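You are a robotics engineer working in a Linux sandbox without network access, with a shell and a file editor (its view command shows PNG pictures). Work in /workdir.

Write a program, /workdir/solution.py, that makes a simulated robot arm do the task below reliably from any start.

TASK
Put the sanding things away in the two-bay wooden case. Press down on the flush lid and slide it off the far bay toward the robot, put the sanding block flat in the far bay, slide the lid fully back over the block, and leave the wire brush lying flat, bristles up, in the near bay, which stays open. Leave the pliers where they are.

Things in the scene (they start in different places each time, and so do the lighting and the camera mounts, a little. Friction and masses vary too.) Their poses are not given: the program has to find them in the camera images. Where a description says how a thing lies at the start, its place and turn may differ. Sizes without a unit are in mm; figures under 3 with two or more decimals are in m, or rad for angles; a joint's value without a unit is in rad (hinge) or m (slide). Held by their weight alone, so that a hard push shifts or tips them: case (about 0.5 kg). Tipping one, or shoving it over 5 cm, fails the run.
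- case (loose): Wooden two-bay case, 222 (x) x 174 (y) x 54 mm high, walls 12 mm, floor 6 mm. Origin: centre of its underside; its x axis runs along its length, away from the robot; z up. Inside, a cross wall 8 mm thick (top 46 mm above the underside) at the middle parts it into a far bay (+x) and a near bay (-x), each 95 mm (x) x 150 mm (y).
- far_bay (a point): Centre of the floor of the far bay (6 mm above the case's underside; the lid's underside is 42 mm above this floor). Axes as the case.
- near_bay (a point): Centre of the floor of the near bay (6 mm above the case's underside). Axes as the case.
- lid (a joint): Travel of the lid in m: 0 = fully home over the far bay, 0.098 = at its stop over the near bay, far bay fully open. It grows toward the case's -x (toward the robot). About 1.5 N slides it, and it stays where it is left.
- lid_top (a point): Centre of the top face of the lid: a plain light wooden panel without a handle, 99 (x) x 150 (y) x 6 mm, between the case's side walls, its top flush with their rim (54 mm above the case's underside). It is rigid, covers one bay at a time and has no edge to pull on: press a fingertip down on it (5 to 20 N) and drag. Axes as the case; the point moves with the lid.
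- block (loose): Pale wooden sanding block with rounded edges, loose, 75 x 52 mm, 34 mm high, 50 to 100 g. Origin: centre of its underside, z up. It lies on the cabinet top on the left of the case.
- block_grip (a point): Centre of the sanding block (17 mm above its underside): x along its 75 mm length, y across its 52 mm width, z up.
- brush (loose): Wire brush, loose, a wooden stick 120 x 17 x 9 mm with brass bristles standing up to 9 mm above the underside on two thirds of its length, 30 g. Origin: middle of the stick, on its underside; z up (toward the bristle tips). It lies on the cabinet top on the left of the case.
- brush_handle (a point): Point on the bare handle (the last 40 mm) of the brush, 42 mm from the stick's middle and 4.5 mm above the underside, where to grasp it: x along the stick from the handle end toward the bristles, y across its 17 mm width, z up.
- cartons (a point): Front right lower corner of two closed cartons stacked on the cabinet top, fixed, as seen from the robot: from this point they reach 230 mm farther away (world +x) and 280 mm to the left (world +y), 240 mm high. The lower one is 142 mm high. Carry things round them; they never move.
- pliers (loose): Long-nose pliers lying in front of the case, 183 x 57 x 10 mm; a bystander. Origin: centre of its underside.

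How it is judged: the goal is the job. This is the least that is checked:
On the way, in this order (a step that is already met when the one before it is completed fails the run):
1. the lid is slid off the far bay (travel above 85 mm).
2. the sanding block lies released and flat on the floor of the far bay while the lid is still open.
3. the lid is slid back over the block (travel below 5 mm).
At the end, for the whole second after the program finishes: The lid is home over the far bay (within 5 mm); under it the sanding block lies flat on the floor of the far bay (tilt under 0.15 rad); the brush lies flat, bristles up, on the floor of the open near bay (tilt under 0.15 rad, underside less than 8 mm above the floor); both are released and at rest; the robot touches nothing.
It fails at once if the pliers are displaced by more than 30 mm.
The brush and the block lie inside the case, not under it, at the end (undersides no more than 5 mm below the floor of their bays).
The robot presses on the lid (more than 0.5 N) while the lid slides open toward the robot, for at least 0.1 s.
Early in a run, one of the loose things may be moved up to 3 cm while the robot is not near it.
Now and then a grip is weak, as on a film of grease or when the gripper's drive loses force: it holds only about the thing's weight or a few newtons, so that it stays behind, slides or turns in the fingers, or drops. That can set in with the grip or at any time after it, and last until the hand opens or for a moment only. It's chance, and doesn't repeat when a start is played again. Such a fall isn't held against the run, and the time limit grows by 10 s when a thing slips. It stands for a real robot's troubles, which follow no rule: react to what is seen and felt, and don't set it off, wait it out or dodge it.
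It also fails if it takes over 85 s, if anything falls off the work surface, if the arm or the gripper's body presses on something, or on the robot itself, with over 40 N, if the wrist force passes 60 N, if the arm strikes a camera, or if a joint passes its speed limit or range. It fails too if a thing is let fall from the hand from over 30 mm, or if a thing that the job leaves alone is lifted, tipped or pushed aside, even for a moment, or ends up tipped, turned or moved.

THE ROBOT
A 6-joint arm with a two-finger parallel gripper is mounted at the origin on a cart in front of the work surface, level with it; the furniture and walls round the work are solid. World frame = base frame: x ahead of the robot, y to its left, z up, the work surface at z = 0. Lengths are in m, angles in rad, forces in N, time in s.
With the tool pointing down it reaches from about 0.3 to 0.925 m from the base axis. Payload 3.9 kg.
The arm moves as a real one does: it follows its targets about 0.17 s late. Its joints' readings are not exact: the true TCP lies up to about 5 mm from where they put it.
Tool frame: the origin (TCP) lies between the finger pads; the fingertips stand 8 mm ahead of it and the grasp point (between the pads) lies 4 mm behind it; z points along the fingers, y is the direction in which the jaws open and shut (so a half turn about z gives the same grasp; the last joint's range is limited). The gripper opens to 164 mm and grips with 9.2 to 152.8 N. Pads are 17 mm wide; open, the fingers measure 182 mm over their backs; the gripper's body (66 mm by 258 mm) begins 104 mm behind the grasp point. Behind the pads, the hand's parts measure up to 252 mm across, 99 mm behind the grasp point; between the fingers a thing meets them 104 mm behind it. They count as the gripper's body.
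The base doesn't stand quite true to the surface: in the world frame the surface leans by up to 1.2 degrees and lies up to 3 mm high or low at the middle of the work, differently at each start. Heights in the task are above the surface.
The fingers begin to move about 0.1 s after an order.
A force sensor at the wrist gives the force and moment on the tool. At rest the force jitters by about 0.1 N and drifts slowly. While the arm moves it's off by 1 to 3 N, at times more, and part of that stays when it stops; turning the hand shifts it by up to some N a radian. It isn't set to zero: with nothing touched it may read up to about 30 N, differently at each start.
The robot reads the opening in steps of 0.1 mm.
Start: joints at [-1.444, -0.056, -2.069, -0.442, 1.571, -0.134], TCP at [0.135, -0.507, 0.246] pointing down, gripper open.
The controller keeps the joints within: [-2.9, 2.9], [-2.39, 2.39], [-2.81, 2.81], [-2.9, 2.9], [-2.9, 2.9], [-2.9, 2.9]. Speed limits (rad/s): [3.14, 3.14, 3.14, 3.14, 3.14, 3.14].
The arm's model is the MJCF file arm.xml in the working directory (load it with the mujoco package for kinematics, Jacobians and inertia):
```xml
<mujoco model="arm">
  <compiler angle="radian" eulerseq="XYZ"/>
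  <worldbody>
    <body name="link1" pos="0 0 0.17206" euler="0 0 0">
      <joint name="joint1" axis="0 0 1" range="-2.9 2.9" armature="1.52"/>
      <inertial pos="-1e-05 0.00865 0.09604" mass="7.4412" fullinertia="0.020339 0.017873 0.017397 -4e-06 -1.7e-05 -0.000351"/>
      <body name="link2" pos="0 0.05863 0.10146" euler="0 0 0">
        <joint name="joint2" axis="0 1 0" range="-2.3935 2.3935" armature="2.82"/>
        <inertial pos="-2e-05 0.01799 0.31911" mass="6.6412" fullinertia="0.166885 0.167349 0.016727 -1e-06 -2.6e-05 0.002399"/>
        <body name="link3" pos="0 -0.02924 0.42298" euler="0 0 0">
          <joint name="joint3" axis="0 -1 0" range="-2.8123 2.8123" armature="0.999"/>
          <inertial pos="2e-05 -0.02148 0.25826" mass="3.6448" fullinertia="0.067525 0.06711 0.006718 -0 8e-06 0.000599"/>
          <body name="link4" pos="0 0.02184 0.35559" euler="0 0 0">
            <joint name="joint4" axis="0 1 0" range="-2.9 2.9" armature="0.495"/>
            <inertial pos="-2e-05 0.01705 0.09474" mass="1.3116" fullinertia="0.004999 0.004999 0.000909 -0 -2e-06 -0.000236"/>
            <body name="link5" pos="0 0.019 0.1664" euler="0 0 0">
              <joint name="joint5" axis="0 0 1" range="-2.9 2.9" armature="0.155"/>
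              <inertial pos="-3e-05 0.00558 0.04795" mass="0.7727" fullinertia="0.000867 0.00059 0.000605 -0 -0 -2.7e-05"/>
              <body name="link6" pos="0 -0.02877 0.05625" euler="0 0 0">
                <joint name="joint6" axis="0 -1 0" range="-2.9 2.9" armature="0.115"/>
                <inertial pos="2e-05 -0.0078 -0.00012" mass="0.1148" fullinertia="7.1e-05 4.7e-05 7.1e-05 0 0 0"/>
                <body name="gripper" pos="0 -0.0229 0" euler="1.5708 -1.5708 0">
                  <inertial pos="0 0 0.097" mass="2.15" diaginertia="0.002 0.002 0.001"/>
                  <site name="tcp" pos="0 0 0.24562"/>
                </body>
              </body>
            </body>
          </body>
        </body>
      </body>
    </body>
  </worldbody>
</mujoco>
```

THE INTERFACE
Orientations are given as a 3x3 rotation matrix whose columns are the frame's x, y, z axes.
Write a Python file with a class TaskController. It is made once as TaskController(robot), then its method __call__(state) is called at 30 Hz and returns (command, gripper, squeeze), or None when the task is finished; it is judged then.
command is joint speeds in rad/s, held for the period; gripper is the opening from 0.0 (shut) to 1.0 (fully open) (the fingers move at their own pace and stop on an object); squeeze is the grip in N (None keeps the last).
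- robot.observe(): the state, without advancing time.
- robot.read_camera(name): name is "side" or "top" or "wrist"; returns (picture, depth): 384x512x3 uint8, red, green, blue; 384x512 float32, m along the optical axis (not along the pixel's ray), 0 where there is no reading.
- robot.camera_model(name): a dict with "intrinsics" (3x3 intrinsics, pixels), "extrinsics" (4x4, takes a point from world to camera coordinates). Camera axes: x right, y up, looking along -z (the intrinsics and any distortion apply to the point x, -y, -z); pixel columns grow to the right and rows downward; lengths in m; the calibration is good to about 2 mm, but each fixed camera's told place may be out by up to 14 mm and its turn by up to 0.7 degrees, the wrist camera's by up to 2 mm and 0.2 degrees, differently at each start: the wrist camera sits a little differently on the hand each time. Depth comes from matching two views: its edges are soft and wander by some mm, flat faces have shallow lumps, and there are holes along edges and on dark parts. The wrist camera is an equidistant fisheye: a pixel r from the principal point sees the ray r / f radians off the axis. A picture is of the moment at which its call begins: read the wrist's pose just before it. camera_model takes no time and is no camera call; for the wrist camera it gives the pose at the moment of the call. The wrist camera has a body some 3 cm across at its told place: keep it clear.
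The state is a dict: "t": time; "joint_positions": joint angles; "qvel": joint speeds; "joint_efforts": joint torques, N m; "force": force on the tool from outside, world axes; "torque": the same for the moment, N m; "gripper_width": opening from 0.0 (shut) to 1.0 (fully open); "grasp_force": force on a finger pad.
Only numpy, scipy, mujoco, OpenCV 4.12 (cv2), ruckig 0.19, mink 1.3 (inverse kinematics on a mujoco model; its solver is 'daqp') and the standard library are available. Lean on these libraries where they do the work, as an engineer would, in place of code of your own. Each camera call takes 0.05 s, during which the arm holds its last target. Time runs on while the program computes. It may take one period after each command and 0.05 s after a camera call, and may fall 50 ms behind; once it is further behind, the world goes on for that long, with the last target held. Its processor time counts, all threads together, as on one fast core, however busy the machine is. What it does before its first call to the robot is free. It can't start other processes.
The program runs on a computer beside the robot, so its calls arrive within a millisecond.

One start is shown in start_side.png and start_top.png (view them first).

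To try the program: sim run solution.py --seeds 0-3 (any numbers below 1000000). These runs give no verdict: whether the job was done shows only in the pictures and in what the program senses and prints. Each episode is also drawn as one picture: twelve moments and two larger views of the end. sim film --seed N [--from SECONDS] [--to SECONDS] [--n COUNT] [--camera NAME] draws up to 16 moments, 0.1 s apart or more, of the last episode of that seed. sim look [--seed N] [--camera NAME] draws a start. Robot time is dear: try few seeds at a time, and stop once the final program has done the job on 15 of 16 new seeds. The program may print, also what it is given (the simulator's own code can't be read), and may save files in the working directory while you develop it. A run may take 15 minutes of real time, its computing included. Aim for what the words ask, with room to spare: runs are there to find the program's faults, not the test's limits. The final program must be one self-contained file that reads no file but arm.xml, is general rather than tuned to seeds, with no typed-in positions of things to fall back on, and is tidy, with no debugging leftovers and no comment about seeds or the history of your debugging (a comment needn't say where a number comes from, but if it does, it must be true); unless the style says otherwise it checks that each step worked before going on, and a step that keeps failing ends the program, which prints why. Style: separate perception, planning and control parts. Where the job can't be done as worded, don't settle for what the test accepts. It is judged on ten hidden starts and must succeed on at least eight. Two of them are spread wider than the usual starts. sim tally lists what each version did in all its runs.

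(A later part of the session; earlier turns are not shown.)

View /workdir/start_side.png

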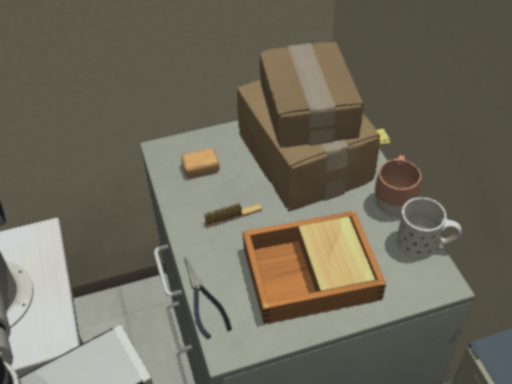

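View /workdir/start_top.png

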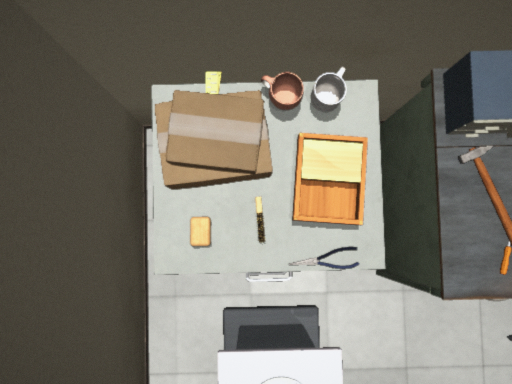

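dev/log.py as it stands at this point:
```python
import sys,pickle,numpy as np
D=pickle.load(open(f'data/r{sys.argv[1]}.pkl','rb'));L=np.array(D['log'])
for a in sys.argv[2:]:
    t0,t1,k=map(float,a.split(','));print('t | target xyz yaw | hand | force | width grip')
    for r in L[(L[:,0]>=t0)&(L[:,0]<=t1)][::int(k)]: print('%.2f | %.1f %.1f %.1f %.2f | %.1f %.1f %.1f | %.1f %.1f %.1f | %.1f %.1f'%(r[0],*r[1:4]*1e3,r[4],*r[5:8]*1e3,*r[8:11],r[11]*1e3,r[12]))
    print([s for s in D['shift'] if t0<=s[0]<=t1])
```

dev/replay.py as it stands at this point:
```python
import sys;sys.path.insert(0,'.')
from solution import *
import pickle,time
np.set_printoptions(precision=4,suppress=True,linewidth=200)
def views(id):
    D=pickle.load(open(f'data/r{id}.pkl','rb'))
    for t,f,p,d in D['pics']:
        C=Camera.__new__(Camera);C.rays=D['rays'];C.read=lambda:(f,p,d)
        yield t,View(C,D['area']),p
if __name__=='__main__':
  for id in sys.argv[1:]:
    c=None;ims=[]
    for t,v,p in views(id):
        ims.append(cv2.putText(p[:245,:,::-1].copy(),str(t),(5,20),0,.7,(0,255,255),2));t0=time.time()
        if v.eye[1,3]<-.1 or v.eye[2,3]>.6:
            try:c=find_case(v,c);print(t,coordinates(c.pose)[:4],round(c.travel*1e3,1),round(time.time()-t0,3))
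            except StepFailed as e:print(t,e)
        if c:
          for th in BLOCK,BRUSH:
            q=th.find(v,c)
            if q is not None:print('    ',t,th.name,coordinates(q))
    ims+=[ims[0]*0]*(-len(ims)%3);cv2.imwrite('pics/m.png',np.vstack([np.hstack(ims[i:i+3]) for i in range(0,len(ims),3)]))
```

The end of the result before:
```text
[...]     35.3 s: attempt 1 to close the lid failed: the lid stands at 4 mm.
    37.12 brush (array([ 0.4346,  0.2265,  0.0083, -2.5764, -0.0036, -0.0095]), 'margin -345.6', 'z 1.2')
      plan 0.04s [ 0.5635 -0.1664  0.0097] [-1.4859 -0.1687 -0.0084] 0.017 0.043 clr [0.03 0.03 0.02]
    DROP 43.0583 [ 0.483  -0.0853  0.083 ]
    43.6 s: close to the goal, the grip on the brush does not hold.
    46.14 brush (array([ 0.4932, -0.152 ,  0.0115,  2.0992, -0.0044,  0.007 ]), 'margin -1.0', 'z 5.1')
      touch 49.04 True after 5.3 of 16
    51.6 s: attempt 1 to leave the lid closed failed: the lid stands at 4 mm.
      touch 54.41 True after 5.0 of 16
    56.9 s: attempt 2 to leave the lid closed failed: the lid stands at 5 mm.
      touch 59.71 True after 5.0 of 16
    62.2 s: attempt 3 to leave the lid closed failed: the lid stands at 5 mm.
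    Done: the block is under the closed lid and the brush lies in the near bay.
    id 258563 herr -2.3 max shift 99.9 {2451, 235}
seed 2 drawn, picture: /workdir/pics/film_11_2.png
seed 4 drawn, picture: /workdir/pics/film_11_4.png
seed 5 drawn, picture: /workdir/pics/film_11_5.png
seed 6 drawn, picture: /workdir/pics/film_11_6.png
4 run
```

```bash
cd /workdir; python dev/log.py 258556 54.6,55.6,2 60.3,61.3,2;python dev/log.py 258590 20.7,21.7,2 29.2,30.6,2 35.2,36.2,2 52.8,53.8,2 57.8,59,2;  python dev/replay.py 258563 | grep -v '^ '
```

View /workdir/pics/m.png

```text
t | target xyz yaw | hand | force | width grip
54.61 | 481.8 -69.4 9.6 -0.18 | 482.4 -69.7 10.2 | 0.1 -0.2 0.2 | 43.1 0.0
54.67 | 481.8 -69.4 9.6 -0.18 | 482.4 -69.7 10.1 | 0.1 -0.3 0.2 | 37.9 0.0
54.74 | 481.8 -69.4 9.6 -0.18 | 482.4 -69.7 10.1 | 0.0 -0.2 0.1 | 29.2 0.0
54.81 | 481.8 -69.4 9.6 -0.18 | 482.4 -69.7 10.1 | 0.1 0.3 0.1 | 19.6 0.0
54.88 | 481.8 -69.4 9.6 -0.18 | 482.4 -69.7 10.1 | -0.1 -0.3 0.4 | 16.3 40.0
54.94 | 481.8 -69.4 9.6 -0.18 | 482.4 -69.7 10.1 | -0.1 -0.3 0.5 | 16.3 39.9
55.06 | 481.8 -69.4 10.0 -0.18 | 482.4 -69.7 10.1 | -0.2 -0.2 0.3 | 16.9 7.0
55.12 | 481.8 -69.4 10.4 -0.18 | 482.4 -69.7 10.1 | -0.1 -0.2 0.3 | 17.0 2.0
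55.19 | 481.8 -69.4 10.4 -0.18 | 482.4 -69.7 10.1 | 0.1 -0.2 0.0 | 17.0 1.8
55.26 | 481.8 -69.4 10.4 -0.18 | 482.3 -69.6 10.1 | -0.1 -0.3 -0.0 | 17.0 1.8
55.38 | 481.8 -69.4 10.4 -0.18 | 482.2 -69.6 10.3 | -0.0 -0.5 -0.1 | 17.0 1.8
55.44 | 481.8 -69.4 10.4 -0.18 | 482.2 -69.6 10.4 | -0.0 -0.1 -0.1 | 17.0 1.8
55.51 | 481.8 -69.4 10.1 -0.18 | 482.2 -69.6 10.5 | -0.0 -0.1 -0.0 | 17.0 1.8
55.58 | 481.8 -69.4 9.6 -0.18 | 482.2 -69.6 10.6 | 0.1 -0.2 0.1 | 17.0 1.8
[(55.29, 0.6, 218)]
t | target xyz yaw | hand | force | width grip
60.33 | 481.9 -70.5 9.6 -0.19 | 482.6 -70.7 10.2 | -0.1 0.1 0.1 | 43.1 0.0
60.39 | 481.9 -70.5 9.6 -0.19 | 482.6 -70.7 10.2 | 0.0 0.1 0.1 | 41.3 0.0
60.46 | 481.9 -70.5 9.6 -0.19 | 482.6 -70.7 10.1 | 0.0 0.2 0.2 | 33.8 0.0
60.52 | 481.9 -70.5 9.6 -0.19 | 482.6 -70.7 10.1 | -0.0 0.0 0.1 | 24.4 0.0
60.59 | 481.9 -70.5 9.6 -0.19 | 482.6 -70.7 10.1 | 0.0 -0.0 0.1 | 16.3 40.1
60.66 | 481.9 -70.5 9.6 -0.19 | 482.6 -70.7 10.1 | -0.4 0.1 0.3 | 16.3 40.0
60.73 | 481.9 -70.5 9.7 -0.19 | 482.6 -70.7 10.1 | -0.1 0.0 0.5 | 16.3 40.0
60.84 | 481.9 -70.5 10.3 -0.19 | 482.6 -70.7 10.1 | -0.0 0.2 0.1 | 17.0 2.8
60.91 | 481.9 -70.5 10.4 -0.19 | 482.6 -70.7 10.1 | -0.0 0.2 0.1 | 17.0 2.0
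60.98 | 481.9 -70.5 10.4 -0.19 | 482.5 -70.7 10.1 | -0.1 -0.0 -0.0 | 17.0 2.0
61.04 | 481.9 -70.5 10.4 -0.19 | 482.4 -70.6 10.2 | -0.1 0.0 -0.3 | 17.0 2.0
61.16 | 481.9 -70.5 10.4 -0.19 | 482.3 -70.6 10.4 | 0.0 0.0 -0.2 | 17.0 2.0
61.23 | 481.9 -70.5 10.4 -0.19 | 482.3 -70.6 10.5 | -0.2 0.2 -0.1 | 17.0 2.0
61.29 | 481.9 -70.5 9.8 -0.19 | 482.4 -70.6 10.6 | 0.1 0.0 -0.1 | 17.0 2.0
[(61.04, 0.7, 233)]
t | target xyz yaw | hand | force | width grip
20.73 | 506.2 13.9 17.8 -0.26 | 506.7 13.8 18.2 | -0.2 -0.0 -0.1 | 78.0 0.0
20.79 | 506.2 13.9 17.8 -0.26 | 506.7 13.8 18.2 | -0.1 0.1 -0.1 | 72.9 0.0
20.86 | 506.2 13.9 17.8 -0.26 | 506.7 13.8 18.2 | -0.2 0.2 -0.0 | 64.2 0.0
20.93 | 506.2 13.9 17.8 -0.26 | 506.7 13.8 18.2 | -0.2 0.1 -0.1 | 54.6 0.0
20.99 | 506.2 13.9 17.8 -0.26 | 506.7 13.8 18.2 | -0.2 0.2 0.2 | 50.9 34.8
21.06 | 506.2 13.9 17.8 -0.26 | 506.7 13.8 18.2 | -0.3 0.1 0.3 | 50.9 34.8
21.18 | 506.2 13.9 18.2 -0.26 | 506.7 13.8 18.2 | -0.3 -0.0 0.3 | 51.2 8.2
21.24 | 506.2 13.9 18.6 -0.26 | 506.7 13.8 18.2 | -0.1 0.0 -0.0 | 51.3 3.6
21.31 | 506.2 13.9 18.6 -0.26 | 506.7 13.8 18.2 | -0.2 0.0 -0.2 | 51.3 3.5
21.38 | 506.2 13.9 18.6 -0.26 | 506.7 13.8 18.3 | 0.1 0.3 -0.0 | 51.3 3.4
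21.49 | 506.2 13.9 18.6 -0.26 | 506.6 13.8 18.5 | -0.4 0.1 -0.2 | 51.3 3.4
21.56 | 506.2 13.9 18.6 -0.26 | 506.6 13.8 18.6 | -0.4 0.2 -0.2 | 51.3 3.4
21.62 | 506.2 13.9 18.3 -0.26 | 506.7 13.8 18.7 | 0.1 0.0 -0.0 | 51.3 3.4
21.69 | 506.2 13.9 17.8 -0.26 | 506.7 13.8 18.7 | 0.1 -0.0 0.1 | 51.3 3.4
[(21.41, 0.7, 2257)]
t | target xyz yaw | hand | force | width grip
29.24 | 549.7 -122.0 90.2 -0.15 | 544.6 -104.0 90.9 | 0.5 -1.1 -1.3 | 50.8 34.9
29.31 | 550.0 -123.0 90.2 -0.15 | 546.9 -112.1 90.9 | -0.5 -0.8 -1.1 | 50.8 34.9
29.38 | 550.1 -123.1 90.2 -0.15 | 548.6 -117.3 90.8 | -0.2 -1.6 -1.2 | 50.8 34.9
29.44 | 551.7 -123.8 90.2 -0.15 | 549.5 -120.5 90.8 | -0.4 -0.5 -1.0 | 50.8 34.9
29.51 | 556.7 -126.1 90.2 -0.14 | 550.2 -122.0 90.8 | -0.3 0.7 0.1 | 53.6 0.0
29.57 | 563.3 -129.1 90.2 -0.14 | 551.5 -123.1 90.7 | -0.6 0.2 0.0 | 54.5 0.0
29.64 | 568.3 -131.4 90.2 -0.14 | 554.6 -124.7 90.6 | -1.7 1.0 -0.5 | 54.7 0.0
29.71 | 569.9 -132.2 90.2 -0.13 | 559.4 -127.0 90.7 | -1.2 0.4 -0.8 | 54.8 0.0
29.77 | 570.0 -132.2 90.2 -0.13 | 564.4 -129.3 90.7 | -0.4 0.6 -0.9 | 49.8 0.1
29.84 | 570.5 -132.4 90.2 -0.13 | 567.7 -131.0 90.8 | -0.4 -0.6 2.6 | 44.3 28.8
29.91 | 573.9 -134.0 90.2 -0.13 | 569.6 -131.9 91.1 | -2.3 0.5 8.3 | 43.6 30.1
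29.98 | 581.7 -137.5 90.2 -0.13 | 571.4 -132.5 91.8 | -1.6 2.4 11.8 | 42.5 29.9
30.04 | 593.6 -143.0 90.2 -0.12 | 574.4 -133.5 92.4 | -3.2 2.3 14.4 | 41.4 30.7
30.11 | 607.7 -149.5 90.2 -0.11 | 580.1 -135.8 93.0 | -3.9 5.2 18.0 | 40.1 30.8
30.18 | 589.3 -139.7 93.6 -0.12 | 589.3 -139.7 93.6 | -3.9 6.1 30.6 | 36.9 35.1
30.24 | 589.3 -139.7 93.6 -0.12 | 601.9 -144.8 96.0 | 9.2 1.7 29.5 | 22.9 32.2
30.31 | 589.3 -139.7 93.6 -0.12 | 600.7 -145.2 95.2 | 0.7 -4.5 18.5 | 7.7 12.0
30.38 | 589.3 -139.7 93.6 -0.12 | 596.7 -143.9 95.6 | -0.4 -1.7 12.4 | 2.0 5.9
30.44 | 589.3 -139.7 93.6 -0.12 | 594.0 -142.8 95.6 | 0.5 -1.6 11.1 | 0.6 5.3
30.51 | 589.3 -139.7 93.6 -0.12 | 592.8 -142.3 95.7 | 0.6 -1.5 10.0 | 0.4 5.0
30.57 | 589.3 -139.7 93.7 -0.12 | 592.2 -142.1 95.7 | 1.5 -1.5 10.0 | 0.4 4.9
[]
t | target xyz yaw | hand | force | width grip
35.22 | 577.0 -151.1 68.0 -0.24 | 577.5 -151.3 68.5 | 0.1 -0.1 0.1 | 72.9 0.0
35.28 | 577.0 -151.1 68.0 -0.24 | 577.5 -151.4 68.4 | 0.0 -0.1 0.1 | 64.2 0.0
35.35 | 577.0 -151.1 68.0 -0.24 | 577.5 -151.3 68.4 | 0.8 2.1 0.3 | 54.6 0.1
35.42 | 577.0 -151.1 68.0 -0.24 | 577.5 -151.3 68.4 | 0.0 -0.1 0.3 | 51.0 34.9
35.48 | 577.0 -151.1 68.0 -0.24 | 577.5 -151.3 68.4 | 0.1 -0.2 0.3 | 51.0 34.9
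35.60 | 577.0 -151.1 68.3 -0.24 | 577.5 -151.3 68.4 | -0.3 -0.2 0.5 | 51.3 6.0
35.67 | 577.0 -151.1 68.7 -0.24 | 577.5 -151.3 68.4 | -0.2 -0.2 0.7 | 51.3 5.0
35.73 | 577.0 -151.1 68.7 -0.24 | 577.5 -151.3 68.5 | -0.2 -0.2 0.6 | 51.3 4.9
35.80 | 577.0 -151.1 68.7 -0.24 | 577.5 -151.3 68.4 | 0.3 -0.2 0.4 | 51.3 4.9
35.92 | 577.0 -151.1 68.7 -0.24 | 577.2 -151.2 68.3 | 0.2 0.1 -0.0 | 51.3 4.9
35.98 | 577.0 -151.1 68.7 -0.24 | 577.1 -151.2 68.4 | 0.1 -0.1 -0.2 | 51.3 4.9
36.05 | 577.0 -151.1 68.4 -0.24 | 577.1 -151.2 68.5 | -0.0 0.1 -0.1 | 51.3 4.9
36.12 | 577.0 -151.1 67.9 -0.24 | 577.1 -151.1 68.6 | 0.1 0.1 -0.1 | 51.3 4.9
36.18 | 577.0 -151.1 67.4 -0.24 | 577.1 -151.2 68.6 | -0.0 0.0 0.1 | 51.3 4.9
[(35.83, 0.7, 2156)]
t | target xyz yaw | hand | force | width grip
52.83 | 630.1 -166.1 59.3 -0.08 | 628.4 -166.1 60.3 | -1.8 -0.1 8.5 | 0.4 4.3
52.89 | 630.9 -166.1 59.3 -0.08 | 629.3 -166.2 60.3 | -1.5 0.1 8.7 | 0.4 4.3
52.96 | 631.7 -166.2 59.3 -0.08 | 630.1 -166.3 60.3 | -1.5 0.1 8.2 | 0.4 4.4
53.02 | 632.5 -166.3 59.2 -0.08 | 631.0 -166.4 60.3 | -1.5 -0.2 8.2 | 0.4 4.4
53.09 | 633.3 -166.4 59.2 -0.08 | 631.8 -166.4 60.3 | -1.8 -0.2 8.9 | 0.4 4.4
53.16 | 634.1 -166.4 59.2 -0.08 | 632.6 -166.5 60.3 | -1.7 -0.2 8.3 | 0.4 4.4
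53.23 | 634.9 -166.5 59.3 -0.08 | 633.3 -166.6 60.3 | -4.2 0.1 11.5 | 0.4 5.7
53.29 | 635.7 -166.6 59.3 -0.08 | 634.1 -166.6 60.3 | -3.8 0.1 10.9 | 0.4 5.5
53.36 | 634.9 -166.5 59.3 -0.08 | 634.8 -166.7 60.3 | -4.0 -0.1 10.8 | 0.4 5.4
53.42 | 634.9 -166.5 60.0 -0.08 | 635.6 -166.8 60.3 | -3.2 0.0 10.0 | 0.4 5.1
53.49 | 634.9 -166.5 64.6 -0.08 | 635.7 -166.8 60.3 | -2.9 -0.2 10.1 | 0.4 5.1
53.56 | 634.9 -166.5 72.8 -0.08 | 635.6 -166.7 60.4 | 1.9 -2.3 2.1 | 0.4 0.9
53.62 | 634.9 -166.5 80.5 -0.08 | 634.1 -166.1 61.3 | -0.5 0.5 -2.4 | 0.4 0.0
53.69 | 634.9 -166.5 84.0 -0.08 | 633.9 -166.0 66.2 | 0.2 1.3 -1.9 | 0.4 0.0
53.76 | 634.9 -166.5 84.3 -0.08 | 634.6 -166.3 73.5 | 0.1 0.2 0.7 | 0.4 0.0
[]
t | target xyz yaw | hand | force | width grip
57.83 | 631.3 -166.0 59.2 -0.08 | 632.0 -166.3 60.3 | -2.9 0.9 6.7 | 0.4 3.3
57.89 | 631.3 -166.0 59.1 -0.08 | 632.2 -166.3 60.3 | -2.7 1.0 6.4 | 0.4 3.1
57.96 | 631.3 -165.9 59.1 -0.08 | 632.3 -166.3 60.4 | -2.8 0.8 6.5 | 0.4 3.2
58.02 | 631.3 -165.9 59.1 -0.08 | 632.3 -166.4 60.3 | -3.1 1.0 7.2 | 0.4 3.6
58.09 | 632.0 -166.0 59.0 -0.08 | 632.3 -166.4 60.3 | -3.0 0.9 7.5 | 0.4 3.7
58.16 | 632.8 -166.0 59.0 -0.08 | 632.4 -166.4 60.3 | -3.6 0.5 9.8 | 0.4 4.8
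58.23 | 633.6 -166.1 59.1 -0.08 | 632.5 -166.4 60.3 | -5.6 0.1 14.4 | 0.4 7.2
58.29 | 634.4 -166.1 59.2 -0.08 | 633.0 -166.4 60.3 | -4.5 0.2 11.5 | 0.4 5.7
58.36 | 635.2 -166.2 59.2 -0.08 | 633.7 -166.5 60.3 | -4.0 0.3 10.9 | 0.4 5.6
58.42 | 636.0 -166.3 59.3 -0.08 | 634.4 -166.5 60.3 | -4.1 0.3 10.6 | 0.4 5.4
58.49 | 636.8 -166.3 59.3 -0.08 | 635.2 -166.6 60.3 | -3.9 0.6 10.1 | 0.4 5.3
58.56 | 637.6 -166.4 59.3 -0.08 | 636.0 -166.6 60.3 | -4.2 0.2 9.8 | 0.4 5.1
58.62 | 638.4 -166.5 59.3 -0.08 | 636.7 -166.7 60.3 | -4.2 0.4 9.8 | 0.4 5.0
58.69 | 637.5 -166.4 59.4 -0.08 | 637.5 -166.7 60.3 | -3.7 0.6 9.8 | 0.4 5.0
58.76 | 637.5 -166.4 60.0 -0.08 | 638.2 -166.8 60.3 | -3.6 0.1 9.3 | 0.4 4.7
58.83 | 637.5 -166.4 64.6 -0.08 | 638.4 -166.8 60.3 | -3.3 -0.2 9.6 | 0.4 4.7
58.89 | 637.5 -166.4 72.8 -0.08 | 638.2 -166.7 60.4 | 2.0 -1.7 1.9 | 0.4 0.7
58.96 | 637.5 -166.4 80.5 -0.08 | 636.8 -166.1 61.3 | -0.9 -0.6 -2.2 | 0.4 0.0
[]
1.98 [ 0.5568 -0.1757  0.0047 -0.0537] -0.5 0.032
3.2 [ 0.5599 -0.1716  0.0055 -0.0296] 0.6 0.048
4.6 [ 0.5572 -0.1746  0.0059 -0.0433] 0.2 0.035
9.88 [ 0.5575 -0.1748  0.0059 -0.0434] 0.9 0.039
17.13 [ 0.5564 -0.1747  0.0059 -0.0432] 97.8 0.047
27.57 [ 0.558  -0.1498  0.0059  0.0841] 97.2 0.043
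28.46 [ 0.5583 -0.1498  0.0059  0.083 ] 96.8 0.049
28.64 [ 0.5583 -0.1497  0.0059  0.0833] 96.7 0.046
35.29 [ 0.5592 -0.1497  0.0059  0.0844] 4.2 0.035
35.48 [ 0.5597 -0.1496  0.0059  0.0835] -0.4 0.033
46.14 [ 0.5597 -0.1497  0.0059  0.0831] -0.1 0.033
46.33 [ 0.5596 -0.1497  0.0059  0.0836] 4.5 0.033
51.61 [ 0.5663 -0.1493  0.0059  0.0838] 4.2 0.038
51.79 [ 0.5663 -0.1494  0.0058  0.0838] 4.1 0.038
56.91 [ 0.5731 -0.1492  0.0058  0.0837] 4.8 0.037
57.09 [ 0.573  -0.1492  0.0058  0.0836] 4.2 0.03
62.24 [ 0.5798 -0.1489  0.0057  0.0839] 4.9 0.038
62.42 [ 0.5797 -0.1489  0.0057  0.0838] -0.8 0.036
```

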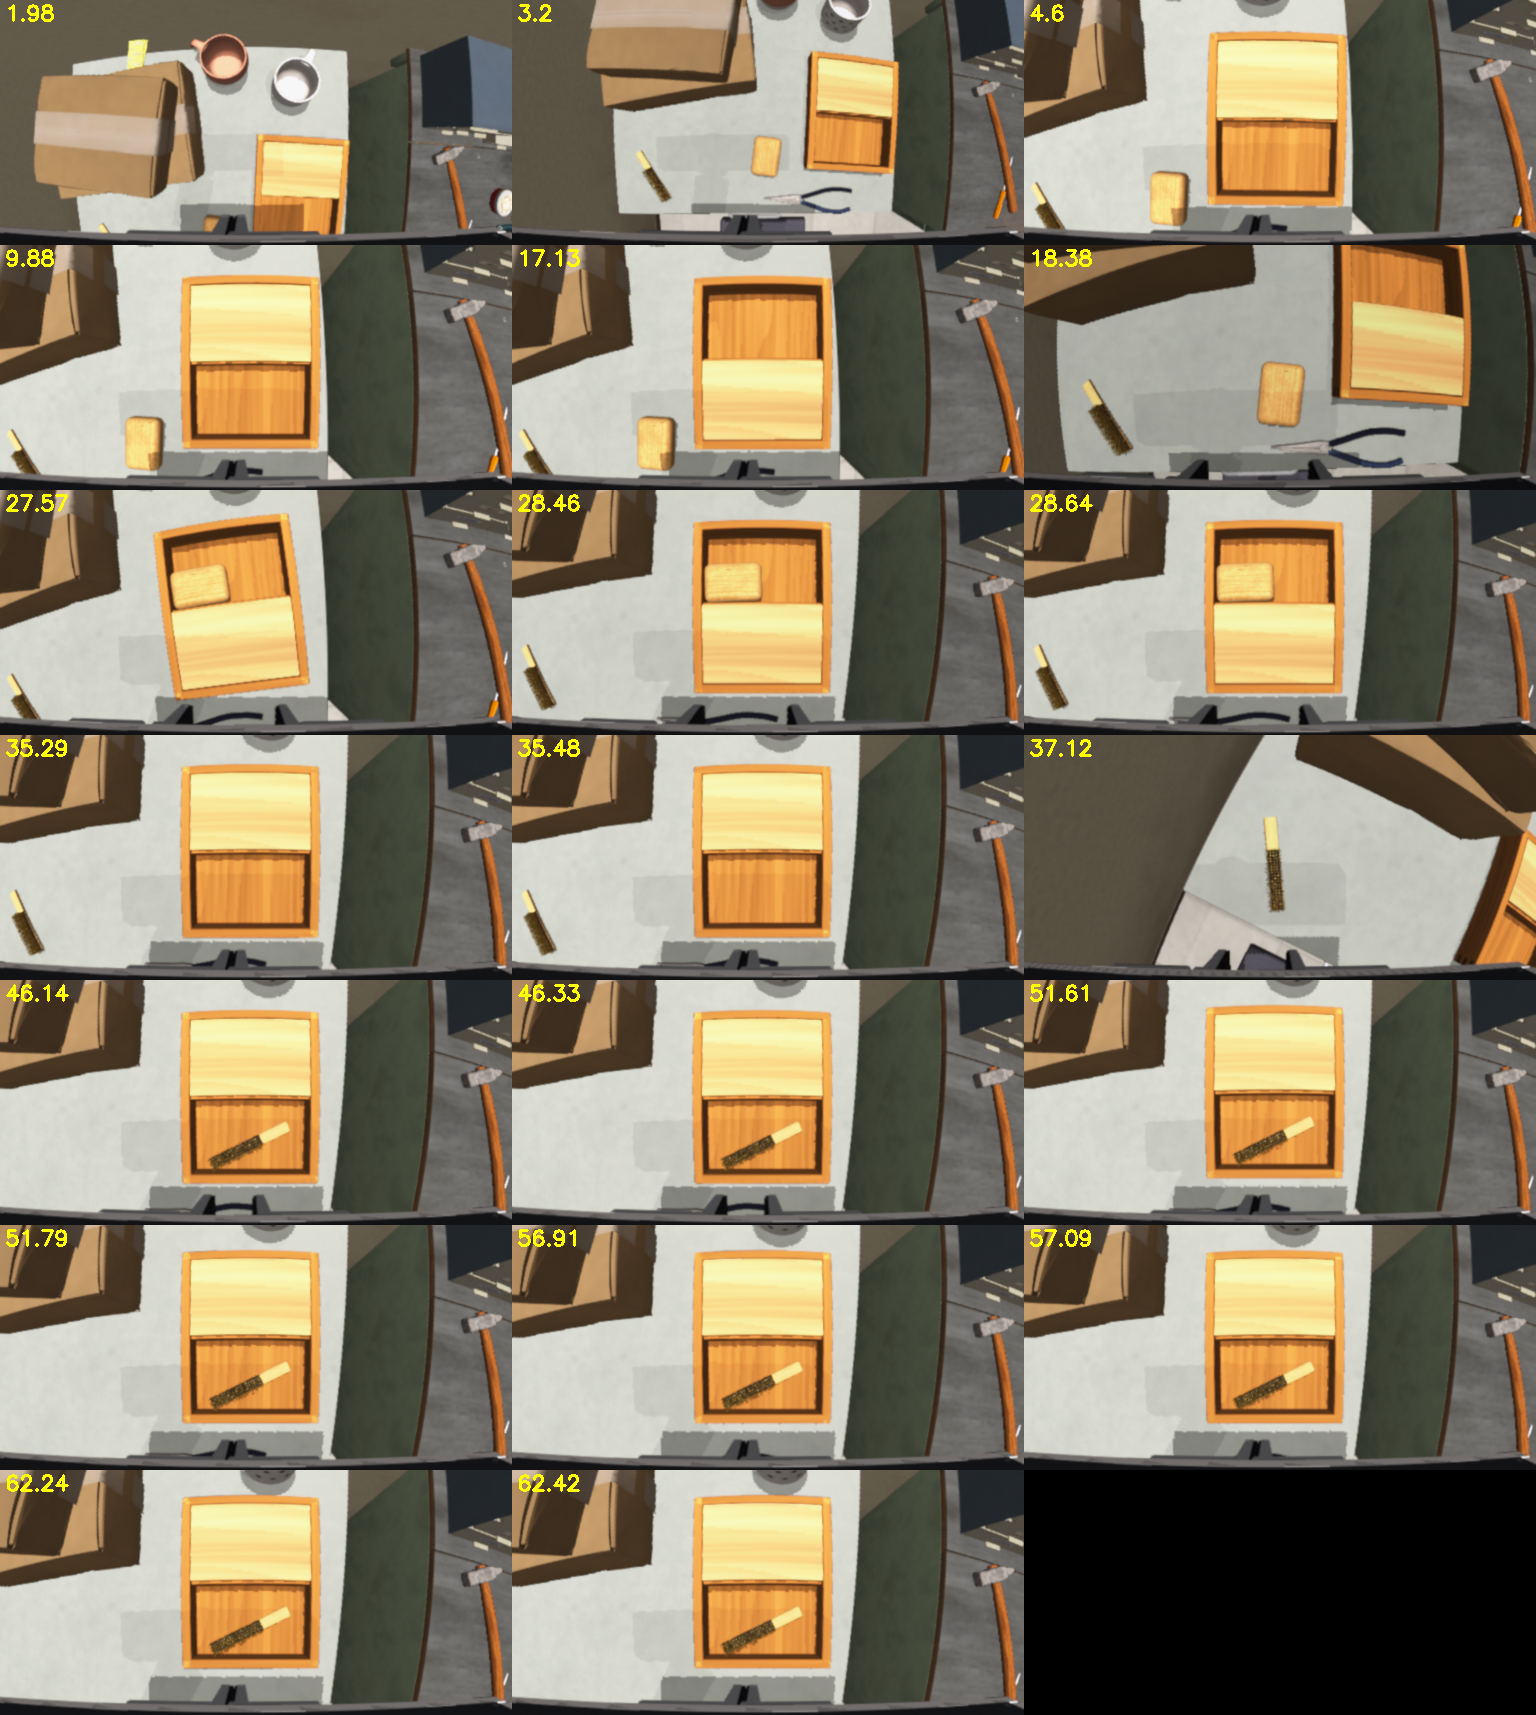

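```bash
cd /workdir; python dev/log.py 258563 22.3,26.4,3 5.5,5.9,1; sim film --seed 6 --from 22.4 --to 26.2 --n 12
```

```text
t | target xyz yaw | hand | force | width grip
22.31 | 531.7 -97.1 94.9 -0.07 | 483.9 -46.0 95.2 | -4.5 2.3 -0.9 | 50.8 34.9
22.46 | 560.3 -127.0 94.9 -0.06 | 515.6 -78.8 95.5 | -1.6 3.2 -1.7 | 50.8 34.9
22.56 | 585.3 -153.1 94.9 -0.05 | 537.7 -101.8 95.3 | -0.6 1.8 -0.2 | 52.4 0.0
22.66 | 601.2 -169.8 94.9 -0.05 | 563.5 -128.6 95.6 | -1.2 1.6 -1.4 | 54.5 0.0
22.76 | 607.5 -176.4 94.9 -0.04 | 585.3 -152.0 95.5 | 1.3 -0.5 -1.0 | 54.8 0.0
22.86 | 608.0 -176.9 94.9 -0.04 | 599.3 -167.4 95.3 | 3.1 -0.7 -0.3 | 49.8 0.0
22.96 | 608.0 -176.9 94.0 -0.04 | 605.5 -174.2 95.1 | 0.8 -0.0 -1.1 | 36.3 0.0
23.11 | 608.0 -176.9 90.0 -0.04 | 607.7 -176.3 94.9 | 0.1 -0.0 0.9 | 14.1 0.0
23.21 | 608.0 -176.9 86.0 -0.04 | 608.1 -176.6 93.1 | -0.2 0.1 -0.0 | 2.3 0.0
23.31 | 608.0 -176.9 82.0 -0.04 | 608.9 -177.0 90.3 | -0.0 0.6 0.1 | 0.4 0.0
23.41 | 608.0 -176.9 78.0 -0.04 | 608.7 -176.9 86.2 | -0.2 0.1 -0.4 | 0.4 0.0
23.51 | 608.0 -176.9 74.0 -0.04 | 608.4 -176.9 82.0 | 0.2 0.2 -0.0 | 0.4 0.0
23.61 | 608.0 -176.9 70.0 -0.04 | 608.3 -177.0 77.9 | 0.4 -0.4 0.5 | 0.4 0.0
23.71 | 608.0 -176.9 66.0 -0.04 | 608.3 -177.0 73.8 | -0.2 -0.3 0.1 | 0.4 0.0
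23.81 | 608.0 -176.9 62.0 -0.04 | 608.2 -177.0 69.8 | -0.1 0.4 0.2 | 0.4 0.0
23.91 | 608.0 -176.9 58.0 -0.04 | 608.2 -177.0 65.8 | 0.1 0.3 0.1 | 0.4 0.0
24.01 | 608.0 -176.9 54.0 -0.04 | 608.2 -177.0 61.8 | 1.0 0.8 -0.5 | 0.4 0.0
24.11 | 608.0 -176.9 50.0 -0.04 | 608.2 -177.0 57.8 | 0.8 0.2 -0.5 | 0.4 0.0
24.21 | 608.0 -176.9 46.0 -0.04 | 608.2 -177.0 53.8 | -0.1 -0.1 0.1 | 0.4 0.0
24.31 | 608.0 -176.9 51.2 -0.04 | 608.6 -177.2 50.2 | -0.0 -0.6 12.0 | 0.4 6.2
24.41 | 608.0 -176.9 51.2 -0.04 | 610.2 -178.4 49.7 | 1.0 -1.8 14.2 | 0.4 6.8
24.51 | 608.0 -176.9 51.2 -0.04 | 608.9 -177.9 50.3 | -0.1 0.0 6.0 | 0.4 2.9
24.61 | 608.0 -176.9 51.2 -0.04 | 608.3 -177.6 50.5 | 0.6 0.6 3.8 | 0.4 1.7
24.71 | 608.0 -176.9 51.2 -0.04 | 608.0 -177.3 50.6 | 0.7 0.4 3.2 | 0.4 1.4
24.81 | 608.0 -176.9 51.2 -0.04 | 607.8 -177.2 50.7 | 0.6 0.2 2.5 | 0.4 1.1
24.91 | 608.0 -176.9 50.7 -0.04 | 607.8 -177.2 50.8 | 0.2 -0.2 -0.5 | 0.4 0.8
25.01 | 608.0 -176.9 49.9 -0.04 | 607.7 -177.2 50.8 | -0.2 -0.3 -0.6 | 0.4 0.7
25.11 | 608.0 -176.9 49.1 -0.04 | 607.8 -177.2 50.8 | -0.5 0.1 -0.5 | 0.4 0.6
25.21 | 608.0 -176.9 48.3 -0.04 | 608.3 -177.3 50.6 | -0.7 -0.0 1.9 | 0.4 1.8
25.31 | 608.0 -176.9 50.9 -0.04 | 608.8 -177.5 50.3 | -0.4 -1.0 5.2 | 0.4 3.6
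25.41 | 608.0 -176.9 50.9 -0.04 | 608.6 -177.5 50.5 | -0.5 -2.0 3.5 | 2.1 2.9
25.51 | 608.0 -176.9 50.9 -0.04 | 608.2 -177.4 50.6 | -0.6 -3.0 2.0 | 14.2 2.3
25.61 | 608.0 -176.9 50.9 -0.04 | 608.0 -177.3 50.6 | -0.9 -2.7 1.6 | 28.7 2.0
25.71 | 608.0 -176.9 50.9 -0.04 | 607.9 -177.3 50.7 | -0.8 -2.5 1.1 | 43.6 1.8
25.81 | 608.0 -176.9 50.9 -0.04 | 607.8 -177.2 50.7 | -0.7 -1.6 0.7 | 58.4 1.5
25.91 | 608.0 -176.9 51.6 -0.04 | 607.9 -177.1 50.7 | -0.6 -1.8 0.3 | 63.2 1.3
26.01 | 608.0 -176.9 61.0 -0.04 | 607.8 -177.0 50.8 | -0.5 -1.6 -1.2 | 63.9 0.8
26.11 | 608.0 -176.9 82.0 -0.04 | 607.2 -176.4 53.5 | -1.0 -0.3 -4.9 | 64.0 0.0
26.21 | 608.0 -176.9 102.9 -0.04 | 607.3 -176.4 65.4 | 0.4 0.9 -4.1 | 64.0 0.0
26.31 | 608.0 -176.9 112.3 -0.04 | 608.0 -176.6 84.6 | -1.5 0.2 -2.6 | 64.0 0.0
[(22.31, 0.7, 2451), (22.96, 99.9, 2451)]
t | target xyz yaw | hand | force | width grip
5.52 | 607.0 -176.8 84.7 -0.04 | 602.6 -176.4 93.6 | 1.3 0.2 0.5 | 0.4 0.0
5.55 | 607.0 -176.8 93.5 -0.04 | 604.0 -176.7 92.5 | 1.0 -0.2 1.8 | 0.4 0.0
5.58 | 607.0 -176.8 93.5 -0.04 | 605.1 -176.9 91.4 | 1.1 -0.6 1.6 | 0.4 0.0
5.62 | 607.0 -176.8 93.5 -0.04 | 605.7 -176.9 90.1 | 1.4 0.4 -1.1 | 0.4 0.0
5.65 | 607.0 -176.8 93.5 -0.04 | 605.7 -176.9 89.6 | -0.3 0.5 -2.6 | 0.4 0.0
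5.68 | 607.0 -176.8 93.5 -0.04 | 606.1 -176.9 90.1 | 0.0 0.2 -0.2 | 0.4 0.0
5.72 | 607.0 -176.8 93.5 -0.04 | 606.5 -177.0 90.9 | 0.2 0.3 0.6 | 0.4 0.0
5.75 | 607.0 -176.8 93.5 -0.04 | 606.8 -177.0 91.7 | -0.2 0.3 0.6 | 0.4 0.0
5.78 | 607.0 -176.8 93.5 -0.04 | 607.0 -177.0 92.3 | -0.4 0.1 0.7 | 0.4 0.0
5.82 | 607.0 -176.8 93.5 -0.04 | 607.1 -177.0 92.8 | -0.3 0.1 0.5 | 0.4 0.0
5.85 | 607.0 -176.8 93.5 -0.04 | 607.2 -177.0 93.1 | -0.1 -0.0 0.2 | 0.4 0.0
5.88 | 607.0 -176.8 93.5 -0.04 | 607.2 -176.9 93.3 | 0.1 0.2 -0.1 | 0.4 0.0
[]
picture: /workdir/pics/part_1_6.png
```

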